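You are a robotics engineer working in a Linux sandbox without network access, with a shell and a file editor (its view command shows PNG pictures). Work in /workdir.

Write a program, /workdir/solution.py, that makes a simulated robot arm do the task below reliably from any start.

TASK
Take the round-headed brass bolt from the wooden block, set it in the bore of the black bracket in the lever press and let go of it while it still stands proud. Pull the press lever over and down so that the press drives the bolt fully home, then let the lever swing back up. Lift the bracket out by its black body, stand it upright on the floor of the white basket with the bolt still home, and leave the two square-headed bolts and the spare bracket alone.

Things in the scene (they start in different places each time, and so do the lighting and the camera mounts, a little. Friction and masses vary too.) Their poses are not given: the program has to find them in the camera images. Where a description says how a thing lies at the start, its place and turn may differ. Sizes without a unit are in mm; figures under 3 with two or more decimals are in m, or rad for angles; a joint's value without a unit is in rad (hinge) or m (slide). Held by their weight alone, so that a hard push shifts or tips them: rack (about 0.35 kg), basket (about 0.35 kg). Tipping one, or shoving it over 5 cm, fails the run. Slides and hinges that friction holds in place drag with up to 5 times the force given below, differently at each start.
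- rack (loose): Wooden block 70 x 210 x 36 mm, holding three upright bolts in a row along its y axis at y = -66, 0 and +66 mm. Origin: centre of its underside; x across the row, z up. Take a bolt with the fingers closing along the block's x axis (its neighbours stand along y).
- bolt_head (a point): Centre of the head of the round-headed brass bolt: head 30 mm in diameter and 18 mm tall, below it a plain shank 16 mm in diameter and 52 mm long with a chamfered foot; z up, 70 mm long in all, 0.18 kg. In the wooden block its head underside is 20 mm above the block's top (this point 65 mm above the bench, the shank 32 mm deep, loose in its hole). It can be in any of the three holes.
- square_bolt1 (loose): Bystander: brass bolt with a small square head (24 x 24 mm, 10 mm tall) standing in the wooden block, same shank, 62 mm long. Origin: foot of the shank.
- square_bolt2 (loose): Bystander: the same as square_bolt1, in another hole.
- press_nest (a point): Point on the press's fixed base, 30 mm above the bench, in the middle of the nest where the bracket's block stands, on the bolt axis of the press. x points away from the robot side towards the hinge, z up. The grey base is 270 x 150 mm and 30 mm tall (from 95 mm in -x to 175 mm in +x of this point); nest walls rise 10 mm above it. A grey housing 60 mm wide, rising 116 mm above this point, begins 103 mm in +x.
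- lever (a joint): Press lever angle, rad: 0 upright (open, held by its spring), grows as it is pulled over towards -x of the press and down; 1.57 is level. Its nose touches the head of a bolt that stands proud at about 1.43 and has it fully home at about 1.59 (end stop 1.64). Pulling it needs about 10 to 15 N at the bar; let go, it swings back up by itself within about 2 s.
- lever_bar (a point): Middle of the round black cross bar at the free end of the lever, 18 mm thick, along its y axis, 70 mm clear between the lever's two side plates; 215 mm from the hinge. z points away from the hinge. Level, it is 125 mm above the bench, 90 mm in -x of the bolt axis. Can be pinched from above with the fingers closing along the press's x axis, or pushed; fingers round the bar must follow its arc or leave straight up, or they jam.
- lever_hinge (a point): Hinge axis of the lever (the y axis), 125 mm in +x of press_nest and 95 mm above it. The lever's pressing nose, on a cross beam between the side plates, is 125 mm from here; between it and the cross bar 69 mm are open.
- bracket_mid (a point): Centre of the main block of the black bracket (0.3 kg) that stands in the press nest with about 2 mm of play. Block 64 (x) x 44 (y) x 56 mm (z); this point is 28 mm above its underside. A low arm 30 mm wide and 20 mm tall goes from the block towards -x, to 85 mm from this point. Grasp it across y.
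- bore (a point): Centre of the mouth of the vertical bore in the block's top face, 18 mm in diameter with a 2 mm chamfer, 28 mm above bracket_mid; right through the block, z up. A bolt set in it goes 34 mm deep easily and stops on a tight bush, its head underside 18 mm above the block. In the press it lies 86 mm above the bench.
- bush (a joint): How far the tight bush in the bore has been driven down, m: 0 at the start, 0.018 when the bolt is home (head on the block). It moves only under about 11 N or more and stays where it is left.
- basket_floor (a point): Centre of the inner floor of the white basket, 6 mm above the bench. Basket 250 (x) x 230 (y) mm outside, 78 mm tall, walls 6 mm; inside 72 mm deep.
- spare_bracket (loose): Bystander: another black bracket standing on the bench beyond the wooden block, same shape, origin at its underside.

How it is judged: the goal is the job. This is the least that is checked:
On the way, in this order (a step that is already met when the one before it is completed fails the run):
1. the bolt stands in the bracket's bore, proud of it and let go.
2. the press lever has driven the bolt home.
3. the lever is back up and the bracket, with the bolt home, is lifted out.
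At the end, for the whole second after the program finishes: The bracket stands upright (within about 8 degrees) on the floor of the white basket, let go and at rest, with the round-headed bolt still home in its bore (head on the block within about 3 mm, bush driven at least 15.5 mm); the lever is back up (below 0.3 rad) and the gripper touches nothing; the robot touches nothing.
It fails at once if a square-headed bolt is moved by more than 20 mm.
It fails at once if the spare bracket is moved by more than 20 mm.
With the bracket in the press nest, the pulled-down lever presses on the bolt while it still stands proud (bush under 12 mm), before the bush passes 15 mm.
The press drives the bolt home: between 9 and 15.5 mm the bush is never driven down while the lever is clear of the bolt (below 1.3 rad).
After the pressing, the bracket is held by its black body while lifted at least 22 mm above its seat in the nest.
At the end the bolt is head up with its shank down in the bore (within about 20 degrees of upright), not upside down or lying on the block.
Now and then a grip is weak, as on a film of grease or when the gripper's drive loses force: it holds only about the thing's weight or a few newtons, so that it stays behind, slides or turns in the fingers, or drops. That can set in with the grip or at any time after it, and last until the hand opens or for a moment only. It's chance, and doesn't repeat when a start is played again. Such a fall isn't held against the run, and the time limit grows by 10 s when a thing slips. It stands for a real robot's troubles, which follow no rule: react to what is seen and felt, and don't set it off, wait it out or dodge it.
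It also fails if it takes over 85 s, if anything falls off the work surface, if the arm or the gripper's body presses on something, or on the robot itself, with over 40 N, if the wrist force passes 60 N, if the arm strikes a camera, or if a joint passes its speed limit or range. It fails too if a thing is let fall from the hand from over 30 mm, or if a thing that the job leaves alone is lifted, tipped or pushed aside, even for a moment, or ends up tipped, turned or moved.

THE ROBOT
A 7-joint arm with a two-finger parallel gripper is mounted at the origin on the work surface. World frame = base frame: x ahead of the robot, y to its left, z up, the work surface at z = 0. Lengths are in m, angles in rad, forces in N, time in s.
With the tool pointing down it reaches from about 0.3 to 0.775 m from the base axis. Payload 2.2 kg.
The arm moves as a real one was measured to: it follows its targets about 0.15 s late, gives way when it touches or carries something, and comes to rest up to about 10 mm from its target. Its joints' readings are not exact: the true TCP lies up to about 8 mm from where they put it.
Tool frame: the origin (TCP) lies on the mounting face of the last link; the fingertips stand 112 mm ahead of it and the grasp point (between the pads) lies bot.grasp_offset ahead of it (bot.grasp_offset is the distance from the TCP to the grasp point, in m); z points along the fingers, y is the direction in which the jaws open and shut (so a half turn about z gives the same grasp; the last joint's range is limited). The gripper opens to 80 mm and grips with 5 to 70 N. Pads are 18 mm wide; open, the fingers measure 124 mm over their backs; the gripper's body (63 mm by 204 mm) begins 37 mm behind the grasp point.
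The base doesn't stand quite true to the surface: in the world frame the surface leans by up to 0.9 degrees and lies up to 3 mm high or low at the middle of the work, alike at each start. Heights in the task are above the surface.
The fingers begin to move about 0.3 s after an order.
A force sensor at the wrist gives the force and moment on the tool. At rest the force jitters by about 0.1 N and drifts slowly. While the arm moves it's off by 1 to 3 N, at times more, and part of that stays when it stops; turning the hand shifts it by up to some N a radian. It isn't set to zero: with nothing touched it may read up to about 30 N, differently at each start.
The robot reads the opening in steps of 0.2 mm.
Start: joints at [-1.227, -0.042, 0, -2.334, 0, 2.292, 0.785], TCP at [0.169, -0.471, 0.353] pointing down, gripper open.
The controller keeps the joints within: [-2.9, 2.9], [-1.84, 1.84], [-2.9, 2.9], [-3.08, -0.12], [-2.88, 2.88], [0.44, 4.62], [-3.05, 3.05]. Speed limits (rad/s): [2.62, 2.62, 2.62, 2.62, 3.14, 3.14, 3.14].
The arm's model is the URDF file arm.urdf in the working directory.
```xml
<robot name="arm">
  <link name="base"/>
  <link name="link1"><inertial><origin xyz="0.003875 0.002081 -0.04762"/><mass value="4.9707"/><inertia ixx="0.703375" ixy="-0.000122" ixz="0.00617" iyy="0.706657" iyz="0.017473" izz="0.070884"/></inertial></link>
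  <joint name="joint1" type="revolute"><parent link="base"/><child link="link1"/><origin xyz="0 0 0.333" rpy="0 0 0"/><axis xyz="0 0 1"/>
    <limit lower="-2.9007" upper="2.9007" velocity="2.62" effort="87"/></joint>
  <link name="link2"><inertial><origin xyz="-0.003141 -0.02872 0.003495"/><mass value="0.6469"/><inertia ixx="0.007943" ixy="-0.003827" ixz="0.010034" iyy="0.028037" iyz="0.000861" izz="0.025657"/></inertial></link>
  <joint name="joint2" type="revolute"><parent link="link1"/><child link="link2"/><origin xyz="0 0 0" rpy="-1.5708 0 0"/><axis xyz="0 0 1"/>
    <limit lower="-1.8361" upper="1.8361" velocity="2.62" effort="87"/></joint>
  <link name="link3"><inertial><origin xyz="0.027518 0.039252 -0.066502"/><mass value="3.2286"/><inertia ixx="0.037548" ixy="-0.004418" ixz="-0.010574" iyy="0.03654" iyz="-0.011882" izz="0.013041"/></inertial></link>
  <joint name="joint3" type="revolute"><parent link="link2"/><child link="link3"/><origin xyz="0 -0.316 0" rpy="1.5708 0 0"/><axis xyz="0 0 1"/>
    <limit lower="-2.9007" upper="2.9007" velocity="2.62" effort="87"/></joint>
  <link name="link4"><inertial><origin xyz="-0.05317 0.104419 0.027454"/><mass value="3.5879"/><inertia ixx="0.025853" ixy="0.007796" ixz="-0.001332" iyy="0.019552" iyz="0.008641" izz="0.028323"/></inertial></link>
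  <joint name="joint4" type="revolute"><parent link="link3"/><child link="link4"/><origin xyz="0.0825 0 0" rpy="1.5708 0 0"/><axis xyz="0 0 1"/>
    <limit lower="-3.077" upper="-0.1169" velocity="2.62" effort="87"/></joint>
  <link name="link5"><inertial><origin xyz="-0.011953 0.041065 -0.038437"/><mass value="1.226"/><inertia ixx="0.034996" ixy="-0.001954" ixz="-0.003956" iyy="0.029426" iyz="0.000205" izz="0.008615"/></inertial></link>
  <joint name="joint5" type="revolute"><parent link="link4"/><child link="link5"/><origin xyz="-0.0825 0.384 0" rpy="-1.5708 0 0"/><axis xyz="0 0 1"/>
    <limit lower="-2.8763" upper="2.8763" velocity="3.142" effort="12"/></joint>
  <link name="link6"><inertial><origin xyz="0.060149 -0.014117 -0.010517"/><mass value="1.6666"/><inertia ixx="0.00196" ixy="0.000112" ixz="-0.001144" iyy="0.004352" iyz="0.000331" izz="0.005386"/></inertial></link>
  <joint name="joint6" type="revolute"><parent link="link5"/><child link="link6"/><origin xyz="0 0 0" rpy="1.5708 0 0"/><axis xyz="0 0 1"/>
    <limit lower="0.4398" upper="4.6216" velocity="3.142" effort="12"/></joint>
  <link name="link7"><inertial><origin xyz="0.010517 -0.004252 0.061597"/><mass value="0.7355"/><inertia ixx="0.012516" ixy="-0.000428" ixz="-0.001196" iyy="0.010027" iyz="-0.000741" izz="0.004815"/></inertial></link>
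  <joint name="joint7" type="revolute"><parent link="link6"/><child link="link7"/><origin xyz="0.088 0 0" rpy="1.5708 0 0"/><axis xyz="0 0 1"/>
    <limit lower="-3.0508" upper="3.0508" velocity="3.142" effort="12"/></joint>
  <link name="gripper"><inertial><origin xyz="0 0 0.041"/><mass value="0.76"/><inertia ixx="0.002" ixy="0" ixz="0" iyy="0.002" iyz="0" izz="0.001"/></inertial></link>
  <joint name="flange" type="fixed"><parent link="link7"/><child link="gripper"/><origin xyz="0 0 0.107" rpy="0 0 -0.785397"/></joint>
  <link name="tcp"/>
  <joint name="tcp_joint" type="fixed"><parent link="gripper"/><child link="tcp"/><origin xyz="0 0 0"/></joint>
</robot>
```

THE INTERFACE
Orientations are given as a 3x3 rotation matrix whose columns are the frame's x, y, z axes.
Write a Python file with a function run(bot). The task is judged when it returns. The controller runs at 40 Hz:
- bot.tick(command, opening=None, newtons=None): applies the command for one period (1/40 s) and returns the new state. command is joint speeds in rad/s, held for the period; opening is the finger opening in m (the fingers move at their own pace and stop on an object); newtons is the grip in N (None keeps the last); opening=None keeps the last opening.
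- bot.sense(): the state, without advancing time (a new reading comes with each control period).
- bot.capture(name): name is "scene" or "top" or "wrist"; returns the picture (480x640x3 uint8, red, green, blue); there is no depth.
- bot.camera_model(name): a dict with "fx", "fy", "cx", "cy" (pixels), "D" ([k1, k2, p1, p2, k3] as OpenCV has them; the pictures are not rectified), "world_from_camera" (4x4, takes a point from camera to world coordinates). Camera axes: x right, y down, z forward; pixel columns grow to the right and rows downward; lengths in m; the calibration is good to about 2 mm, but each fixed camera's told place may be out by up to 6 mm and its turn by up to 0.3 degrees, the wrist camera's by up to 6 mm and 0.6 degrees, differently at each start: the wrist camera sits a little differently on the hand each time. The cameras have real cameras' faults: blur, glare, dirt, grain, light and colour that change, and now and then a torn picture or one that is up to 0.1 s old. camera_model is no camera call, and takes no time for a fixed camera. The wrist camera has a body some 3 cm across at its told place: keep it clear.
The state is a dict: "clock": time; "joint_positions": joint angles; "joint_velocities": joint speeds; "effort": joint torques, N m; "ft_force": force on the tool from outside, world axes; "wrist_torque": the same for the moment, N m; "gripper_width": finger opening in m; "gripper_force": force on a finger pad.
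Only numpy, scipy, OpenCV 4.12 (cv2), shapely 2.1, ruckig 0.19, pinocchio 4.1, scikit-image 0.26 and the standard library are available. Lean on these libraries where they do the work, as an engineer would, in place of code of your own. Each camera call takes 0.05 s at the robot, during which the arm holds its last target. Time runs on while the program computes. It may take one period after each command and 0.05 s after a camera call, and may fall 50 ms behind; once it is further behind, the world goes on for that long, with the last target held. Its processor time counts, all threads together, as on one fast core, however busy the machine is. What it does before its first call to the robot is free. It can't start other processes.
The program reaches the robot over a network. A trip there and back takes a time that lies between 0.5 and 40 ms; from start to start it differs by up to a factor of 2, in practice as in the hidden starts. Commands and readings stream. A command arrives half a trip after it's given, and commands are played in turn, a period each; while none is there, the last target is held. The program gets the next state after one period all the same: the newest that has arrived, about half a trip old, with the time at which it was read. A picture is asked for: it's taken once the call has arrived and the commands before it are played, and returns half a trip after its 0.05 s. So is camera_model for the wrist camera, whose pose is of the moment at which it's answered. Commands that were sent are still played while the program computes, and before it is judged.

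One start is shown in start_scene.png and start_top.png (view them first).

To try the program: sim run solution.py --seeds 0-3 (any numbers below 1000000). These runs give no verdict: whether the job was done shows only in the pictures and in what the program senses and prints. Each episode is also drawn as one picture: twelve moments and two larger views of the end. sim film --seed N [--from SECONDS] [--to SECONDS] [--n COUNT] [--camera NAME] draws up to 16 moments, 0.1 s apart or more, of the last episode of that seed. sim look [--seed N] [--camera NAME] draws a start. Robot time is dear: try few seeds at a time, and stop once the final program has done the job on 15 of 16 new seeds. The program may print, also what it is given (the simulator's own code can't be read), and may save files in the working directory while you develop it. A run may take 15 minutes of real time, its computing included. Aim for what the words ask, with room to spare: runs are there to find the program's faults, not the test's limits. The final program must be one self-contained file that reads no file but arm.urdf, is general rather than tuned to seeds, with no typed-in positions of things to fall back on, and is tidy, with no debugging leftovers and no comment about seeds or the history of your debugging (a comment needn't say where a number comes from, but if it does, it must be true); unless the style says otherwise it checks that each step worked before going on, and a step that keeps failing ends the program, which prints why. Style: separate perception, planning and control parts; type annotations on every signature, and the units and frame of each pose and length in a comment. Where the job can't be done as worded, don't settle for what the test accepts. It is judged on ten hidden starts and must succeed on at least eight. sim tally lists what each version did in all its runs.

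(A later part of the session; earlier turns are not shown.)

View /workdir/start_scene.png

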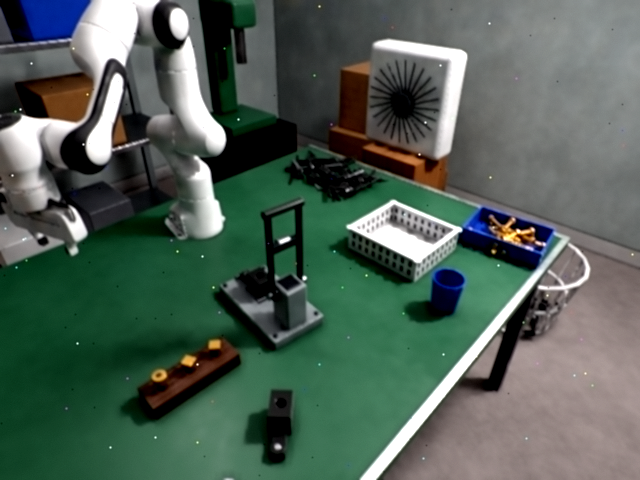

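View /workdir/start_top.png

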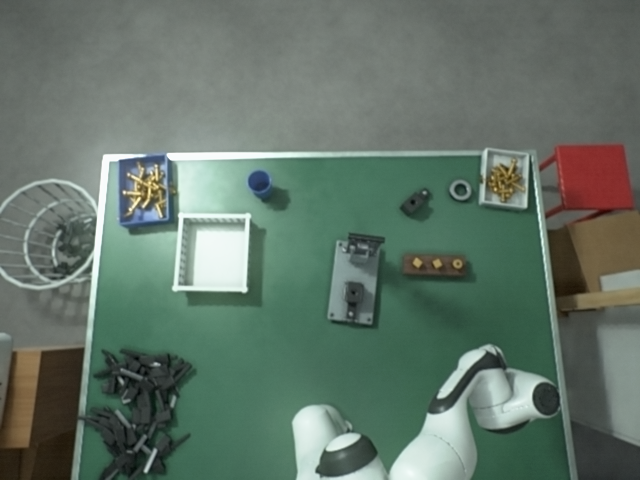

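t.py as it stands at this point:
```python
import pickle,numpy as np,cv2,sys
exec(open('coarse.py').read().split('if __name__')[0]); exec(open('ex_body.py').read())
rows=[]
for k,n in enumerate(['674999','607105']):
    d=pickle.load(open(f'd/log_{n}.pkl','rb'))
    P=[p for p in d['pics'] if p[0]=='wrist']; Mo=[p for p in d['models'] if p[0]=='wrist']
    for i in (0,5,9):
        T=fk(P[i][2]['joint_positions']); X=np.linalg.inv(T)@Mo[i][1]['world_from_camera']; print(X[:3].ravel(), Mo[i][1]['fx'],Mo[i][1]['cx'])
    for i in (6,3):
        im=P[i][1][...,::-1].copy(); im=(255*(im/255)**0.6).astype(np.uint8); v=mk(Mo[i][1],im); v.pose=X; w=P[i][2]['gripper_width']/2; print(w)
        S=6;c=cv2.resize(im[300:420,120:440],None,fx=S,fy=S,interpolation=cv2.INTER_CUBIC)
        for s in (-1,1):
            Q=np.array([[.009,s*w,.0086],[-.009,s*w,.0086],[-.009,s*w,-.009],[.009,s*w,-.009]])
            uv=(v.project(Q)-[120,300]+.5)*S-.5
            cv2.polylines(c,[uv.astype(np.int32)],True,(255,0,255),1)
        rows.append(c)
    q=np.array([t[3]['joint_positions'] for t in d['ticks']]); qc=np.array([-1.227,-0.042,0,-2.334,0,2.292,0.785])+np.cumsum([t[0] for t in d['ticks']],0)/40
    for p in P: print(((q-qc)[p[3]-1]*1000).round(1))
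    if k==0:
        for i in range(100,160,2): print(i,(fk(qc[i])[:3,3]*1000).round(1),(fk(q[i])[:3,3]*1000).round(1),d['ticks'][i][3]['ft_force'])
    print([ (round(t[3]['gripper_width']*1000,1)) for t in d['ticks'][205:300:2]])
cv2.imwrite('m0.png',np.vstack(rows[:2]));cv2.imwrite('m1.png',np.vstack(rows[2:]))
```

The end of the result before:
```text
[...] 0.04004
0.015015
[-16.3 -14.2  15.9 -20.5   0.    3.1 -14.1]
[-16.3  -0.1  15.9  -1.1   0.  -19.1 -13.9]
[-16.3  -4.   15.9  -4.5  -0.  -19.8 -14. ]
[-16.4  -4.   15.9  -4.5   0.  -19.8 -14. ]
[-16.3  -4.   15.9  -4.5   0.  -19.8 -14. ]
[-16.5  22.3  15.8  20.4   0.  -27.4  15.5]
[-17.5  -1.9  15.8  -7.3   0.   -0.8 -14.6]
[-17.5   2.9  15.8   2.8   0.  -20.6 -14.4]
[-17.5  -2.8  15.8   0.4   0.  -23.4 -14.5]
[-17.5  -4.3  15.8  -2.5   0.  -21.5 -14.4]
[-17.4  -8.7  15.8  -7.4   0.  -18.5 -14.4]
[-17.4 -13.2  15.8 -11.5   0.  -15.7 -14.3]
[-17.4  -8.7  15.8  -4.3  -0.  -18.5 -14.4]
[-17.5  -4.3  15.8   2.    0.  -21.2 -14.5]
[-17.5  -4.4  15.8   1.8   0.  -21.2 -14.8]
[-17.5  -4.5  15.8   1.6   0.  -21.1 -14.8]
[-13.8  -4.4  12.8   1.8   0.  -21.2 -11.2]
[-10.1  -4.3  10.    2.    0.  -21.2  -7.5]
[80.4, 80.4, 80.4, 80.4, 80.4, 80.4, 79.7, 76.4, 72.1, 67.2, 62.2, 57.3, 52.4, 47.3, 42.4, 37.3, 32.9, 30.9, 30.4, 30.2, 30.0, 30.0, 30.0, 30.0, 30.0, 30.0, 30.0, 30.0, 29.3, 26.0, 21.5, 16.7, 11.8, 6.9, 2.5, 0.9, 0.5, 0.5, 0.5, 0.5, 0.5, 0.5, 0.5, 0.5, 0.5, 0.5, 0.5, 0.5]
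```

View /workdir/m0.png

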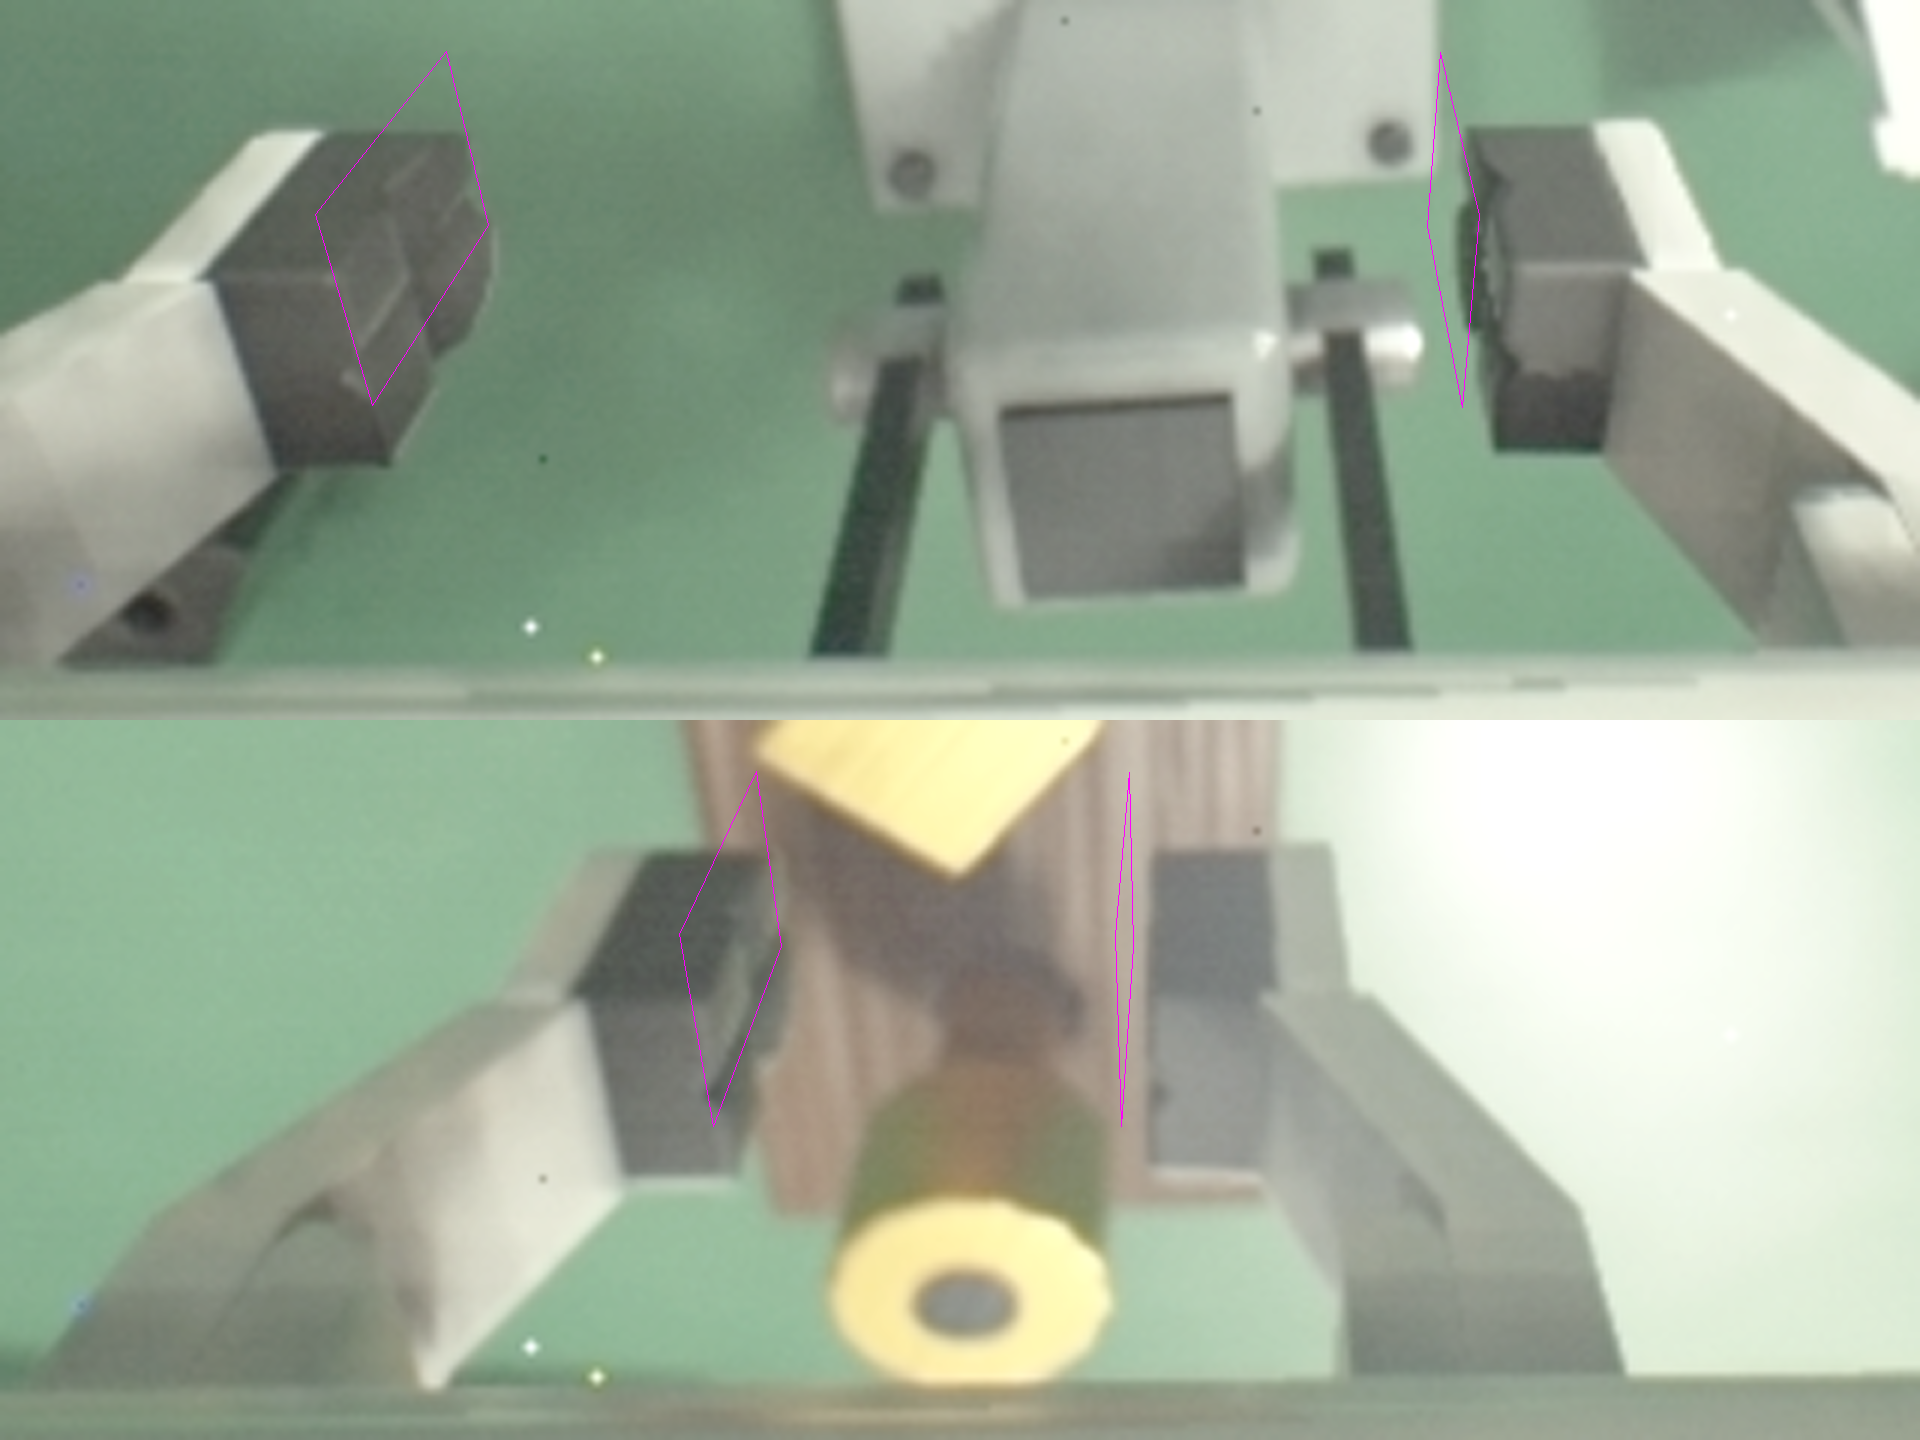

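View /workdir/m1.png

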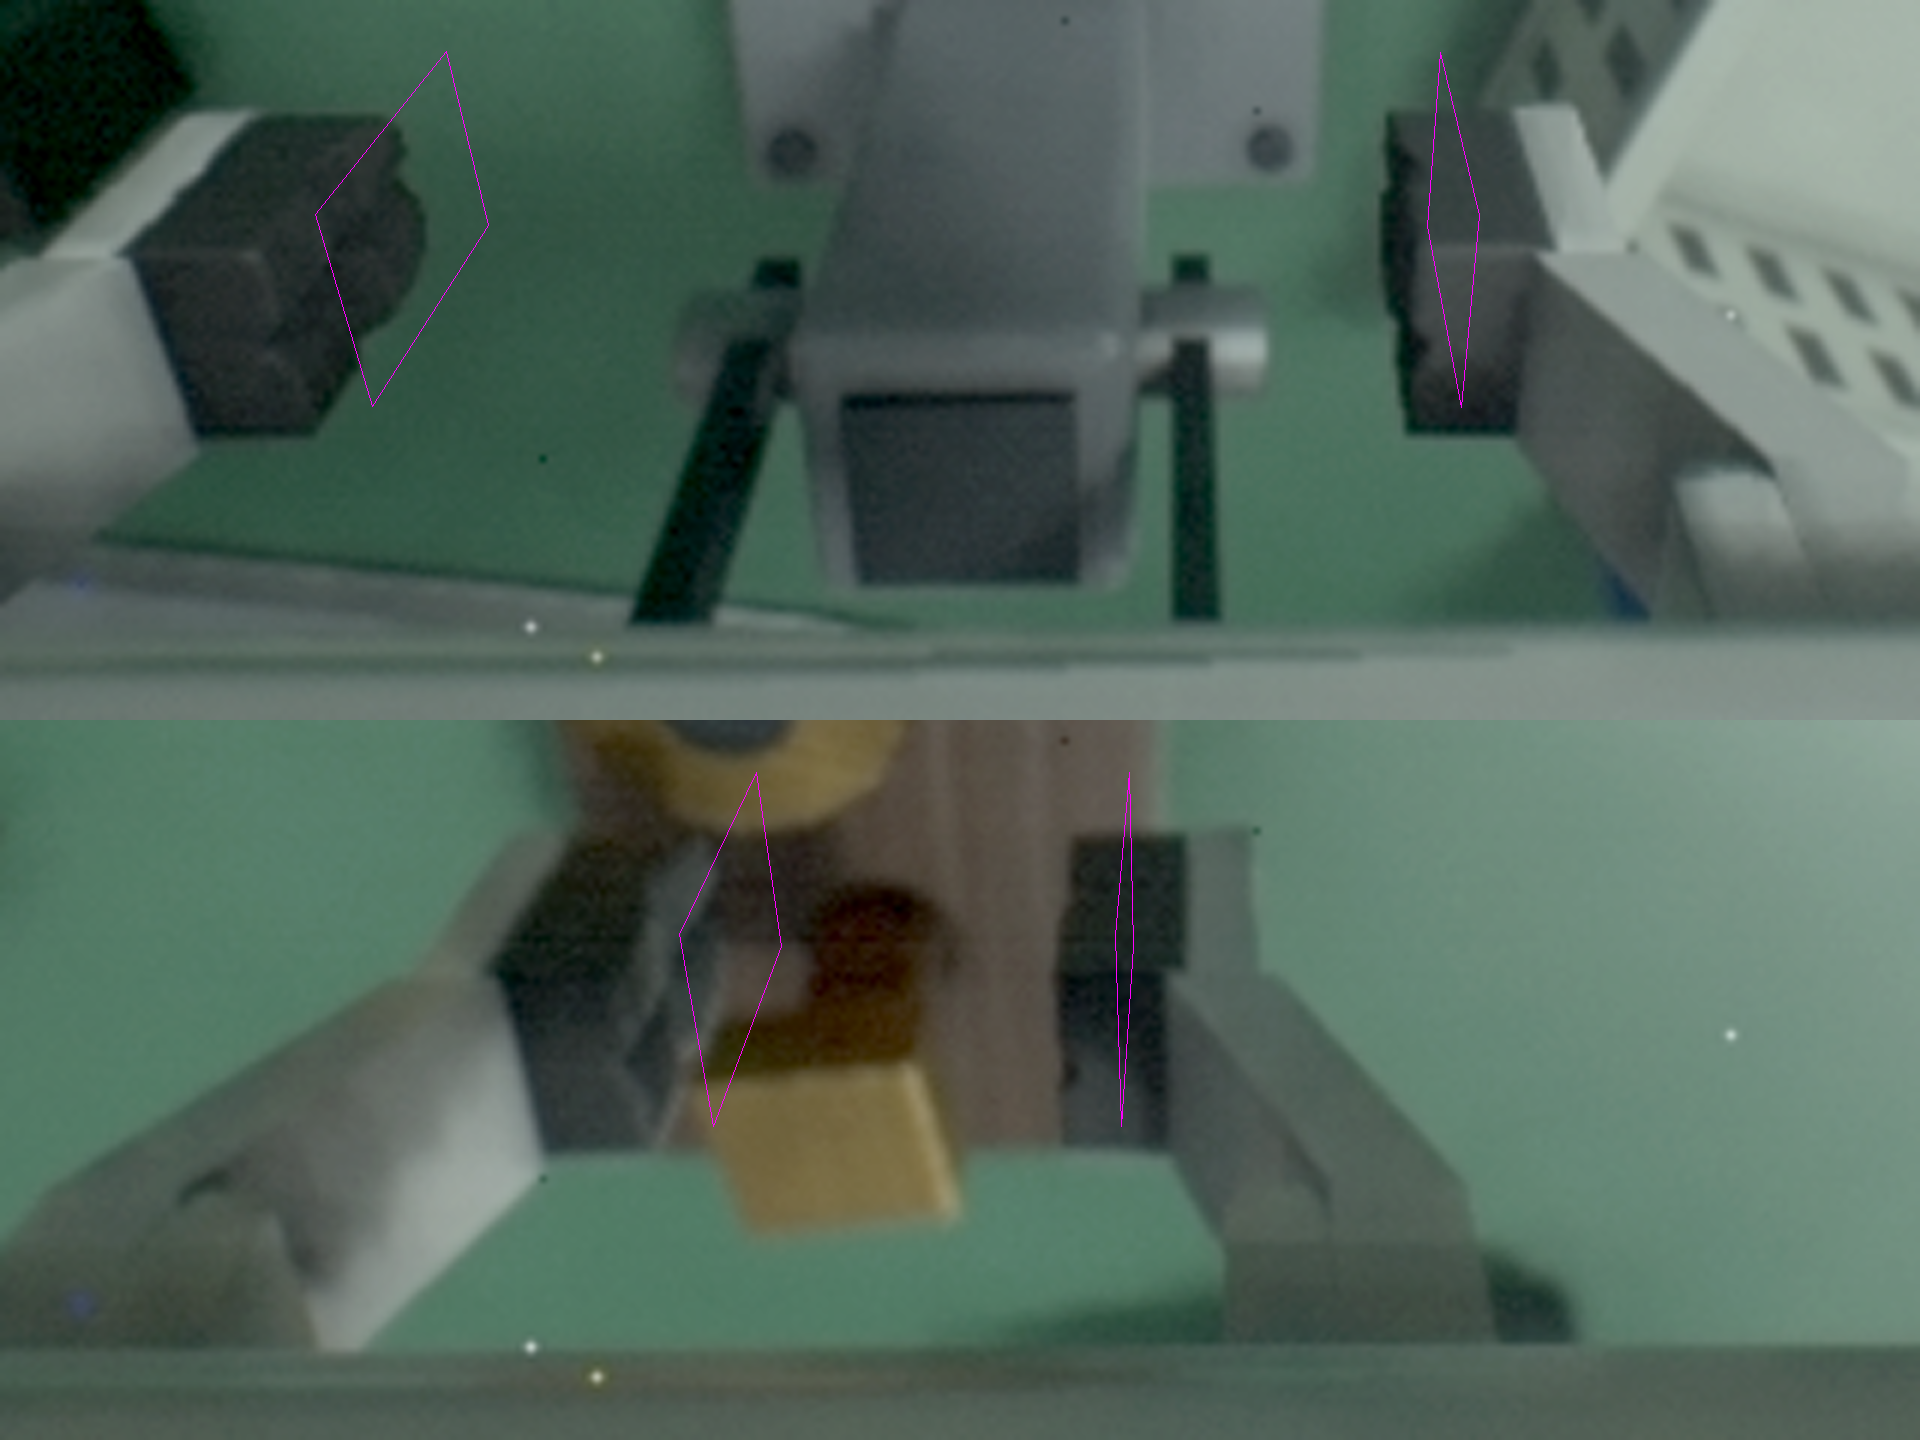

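```bash
cd /workdir; cat > t.py <<'E'
import pickle,numpy as np,cv2,sys
exec(open('coarse.py').read().split('if __name__')[0]); exec(open('ex_body.py').read())
for n in ['674999','607105']:
  d=pickle.load(open(f'd/log_{n}.pkl','rb'))
  q=np.array([t[3]['joint_positions'] for t in d['ticks']]); v=np.array([t[3]['joint_velocities'] for t in d['ticks']]); ef=np.array([t[3]['effort'] for t in d['ticks']])
  qc=np.array([-1.227,-0.042,0,-2.334,0,2.292,0.785])+np.cumsum([t[0] for t in d['ticks']],0)/40
  tau=np.array([e-pin.computeGeneralizedGravity(M,DA,x) for e,x in zip(ef,q)])
  for p in d['pics'][1:]: i=p[3]-1; print((1000*(qc-q)[i]).round(1),tau[i].round(2))
  from scipy.signal import savgol_filter
  acc=savgol_filter(v,5,2,deriv=1,delta=.025,axis=0)
  for lag in (1,2,3,4):
    A=[];B=[]
    for i in range(5,len(q)):
        J=pin.computeFrameJacobian(M,DA,q[i],FID,pin.LOCAL_WORLD_ALIGNED); e=qc[i-lag]-q[i]
        A.append(np.c_[np.diag(e),J[:3].T@J[:3]@e,J[3:].T@J[3:]@e,-np.diag(v[i]),-J[:3].T@J[:3]@v[i],-J[3:].T@J[3:]@v[i],np.eye(7)]); B.append(tau[i])
    A=np.vstack(A);B=np.concatenate(B); x=np.linalg.lstsq(A,B,rcond=None)[0]; print(lag,x.round(1),np.std(A@x-B),np.std(B))
E
python t.py
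```

```text
[ 19.5 -10.4 -17.8 -13.7  -0.   30.   14.3] [ 1.04 -1.16 -0.61  0.22  0.18  1.13  0.38]
[ 19.4   1.  -17.6   1.1  -0.   18.8  14.2] [ 1.03 -0.78 -0.62  1.32  0.15  0.99  0.36]
[ 19.4   5.6 -17.4   3.5  -0.   21.2  14.2] [ 1.03 -0.35 -0.63  1.34  0.12  1.05  0.37]
[ 19.4   5.6 -17.5   3.6  -0.   21.2  14.2] [ 1.03 -0.36 -0.62  1.33  0.13  1.05  0.37]
[ 19.5   5.6 -17.5   3.5  -0.   21.2  14.2] [ 1.02 -0.35 -0.62  1.33  0.13  1.05  0.36]
[ 17.4  14.3 -17.   10.9  -0.   14.2 -15.2] [ 1.04  0.64 -0.53  1.62 -0.06  1.02 -0.37]
[ -7.6   1.4   5.8   5.7  -0.    4.  -17.3] [-0.34 -0.64  0.27  1.46 -0.18  0.59 -0.37]
[ -7.6  -2.4   5.8  -2.2  -0.   19.  -17.1] [-0.35 -0.97  0.25  1.22 -0.18  1.06 -0.36]
[ -7.6   3.5   5.8  -0.2  -0.   22.1 -17.1] [-0.34 -0.14  0.26  0.92 -0.2   1.07 -0.37]
[ -7.6   4.9   5.8   2.8  -0.   20.  -17.1] [-0.32 -0.26  0.27  1.26 -0.19  1.06 -0.37]
[ -8.3   9.3   5.8   7.1  -0.   17.4 -17.7] [-0.48  0.17  0.14  1.38 -0.18  0.98 -0.37]
[ -9.   13.7   5.8  10.8  -0.   14.9 -18.2] [-0.64  0.69  0.    1.35 -0.17  0.86 -0.37]
[ -8.3   9.3   5.8   4.   -0.   17.4 -17.5] [-0.48  0.73  0.14  0.59 -0.18  0.76 -0.36]
[ -7.6   4.9   5.8  -1.8  -0.   19.8 -16.8] [-0.32  0.56  0.25  0.1  -0.19  0.72 -0.35]
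[ -3.7   5.7   5.8  -0.6  -0.   19.4 -12.9] [ 0.56  0.56  1.    0.22 -0.22  0.74 -0.33]
[ 0.2  6.5  2.4  0.6 -0.  18.9 -9. ] [ 0.76  0.56  0.88  0.36 -0.18  0.77 -0.23]
[ -3.7   5.7   2.4  -0.6  -0.   19.4 -12.9] [-0.13  0.56  0.12  0.23 -0.15  0.73 -0.27]
[ -6.4   4.9   2.5  -1.8  -0.   19.8 -16.8] [-0.73  0.58 -0.38  0.1  -0.15  0.72 -0.33]
1 [ 47.6  21.6  42.9  21.2 -16.4  19.4   8.4 548.9  13.6   8.5   4.5   5.2   4.6  -3.7   1.9   1.3  40.9   2.4   0.1   0.2   0.1   0.2  -0.    0.2   0. ] 0.14250035236233077 0.8812851811037647
2 [  45.2   25.2   44.8   24.6 -130.4   23.     9.5  683.3   14.2    6.9    5.5    4.9    5.6   -0.7    2.1    1.3   39.6    2.2    0.1    0.2    0.1    0.
   -0.     0.1    0. ] 0.07778410257257154 0.8812851811037647
3 [ 41.1  34.3  47.7  27.3 -65.7  26.8  10.6 803.   13.3   5.2   7.1   3.5   6.2   1.6   2.1   1.1  31.1   1.7   0.1   0.1   0.1  -0.1  -0.   -0.    0. ] 0.07339538091670461 0.8812851811037647
4 [ 37.   48.4  50.8  29.7 119.8  30.   11.6 882.3  11.4   3.8   8.7   1.7   6.4   2.6   1.8   0.9  15.2   1.2   0.2   0.1   0.2  -0.1  -0.   -0.1   0. ] 0.15023813926139154 0.8812851811037647
[ 16.3  14.2 -15.9  20.5  -0.   -3.1  14.1] [ 1.08  0.56 -0.44  1.57  0.12  0.36  0.37]
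[ 16.3   0.1 -15.9   1.1  -0.   19.1  13.9] [ 1.05 -1.19 -0.47  1.42  0.08  1.06  0.35]
[ 16.3   4.  -15.9   4.5   0.   19.8  14. ] [ 1.04 -0.7  -0.51  1.43  0.07  1.07  0.36]
[ 16.4   4.  -15.9   4.5  -0.   19.8  14. ] [ 1.03 -0.7  -0.5   1.41  0.07  1.07  0.35]
[ 16.3   4.  -15.9   4.5  -0.   19.8  14. ] [ 1.03 -0.7  -0.5   1.42  0.08  1.09  0.35]
[ 16.5 -22.3 -15.8 -20.4  -0.   27.4 -15.5] [ 1.06 -2.18 -0.38  0.28 -0.06  1.07 -0.37]
[ 17.5   1.9 -15.8   7.3  -0.    0.8  14.6] [ 1.04 -0.72 -0.44  1.52  0.14  0.5   0.37]
[ 17.5  -2.9 -15.8  -2.8  -0.   20.6  14.4] [ 1.01 -1.17 -0.48  1.28  0.12  1.14  0.35]
[ 17.5   2.8 -15.8  -0.4  -0.   23.4  14.5] [ 1.   -0.29 -0.51  0.98  0.12  1.13  0.38]
[ 17.5   4.3 -15.8   2.5  -0.   21.5  14.4] [ 0.96 -0.4  -0.54  1.3   0.09  1.13  0.36]
[ 17.4   8.7 -15.8   7.4  -0.   18.5  14.4] [ 0.96  0.04 -0.55  1.44  0.1   1.05  0.36]
[ 17.4  13.2 -15.8  11.5  -0.   15.7  14.3] [ 0.94  0.61 -0.56  1.44  0.11  0.93  0.37]
[ 17.4   8.7 -15.8   4.3   0.   18.5  14.4] [ 0.96  0.64 -0.55  0.69  0.1   0.84  0.36]
[ 17.5   4.3 -15.8  -2.   -0.   21.2  14.5] [ 0.99  0.47 -0.52  0.16  0.1   0.82  0.37]
[ 17.5   4.4 -15.8  -1.8  -0.   21.2  14.8] [ 0.98  0.47 -0.53  0.18  0.12  0.82  0.36]
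[ 17.5   4.5 -15.8  -1.6  -0.   21.1  14.8] [ 0.97  0.47 -0.54  0.22  0.11  0.81  0.37]
[ 13.8   4.4 -12.8  -1.8  -0.   21.2  11.2] [ 0.71  0.46 -0.49  0.2   0.08  0.82  0.29]
[ 10.1   4.3 -10.   -2.   -0.   21.2   7.5] [ 0.43  0.46 -0.51  0.18  0.06  0.82  0.21]
1 [ 40.9  33.3  62.6  15.5  42.8  26.7   0.3 505.    0.6   7.8   6.3   6.6   4.1   2.2   2.4  -0.2  37.4   0.    0.1  -0.2   0.3   0.4   0.1   0.3   0.3] 0.1873331975212604 0.9874728717799747
2 [ 37.   34.9  49.9  17.8  60.1  31.9   0.3 642.3   0.5   5.9   6.6   2.2   4.8   2.4   2.7  -0.2  37.8  -0.    0.1  -0.1   0.1   0.3   0.1   0.1   0.3] 0.1354372145049041 0.9874728717799747
3 [ 22.8  38.   37.2  18.8  85.1  36.8   0.4 779.3   0.2   3.4   7.1  -3.9   5.2   2.5   2.8  -0.2  31.8  -0.1   0.3  -0.1  -0.2   0.2   0.1   0.    0.3] 0.1310304706063397 0.9874728717799747
4 [  4.9  43.   27.8  18.2 116.3  40.3   0.7 876.2  -0.2   1.5   7.6 -10.3   5.1   2.5   2.3  -0.1  17.7  -0.1   0.6  -0.   -0.3   0.1   0.1  -0.    0.3] 0.19942957722965474 0.9874728717799747
```

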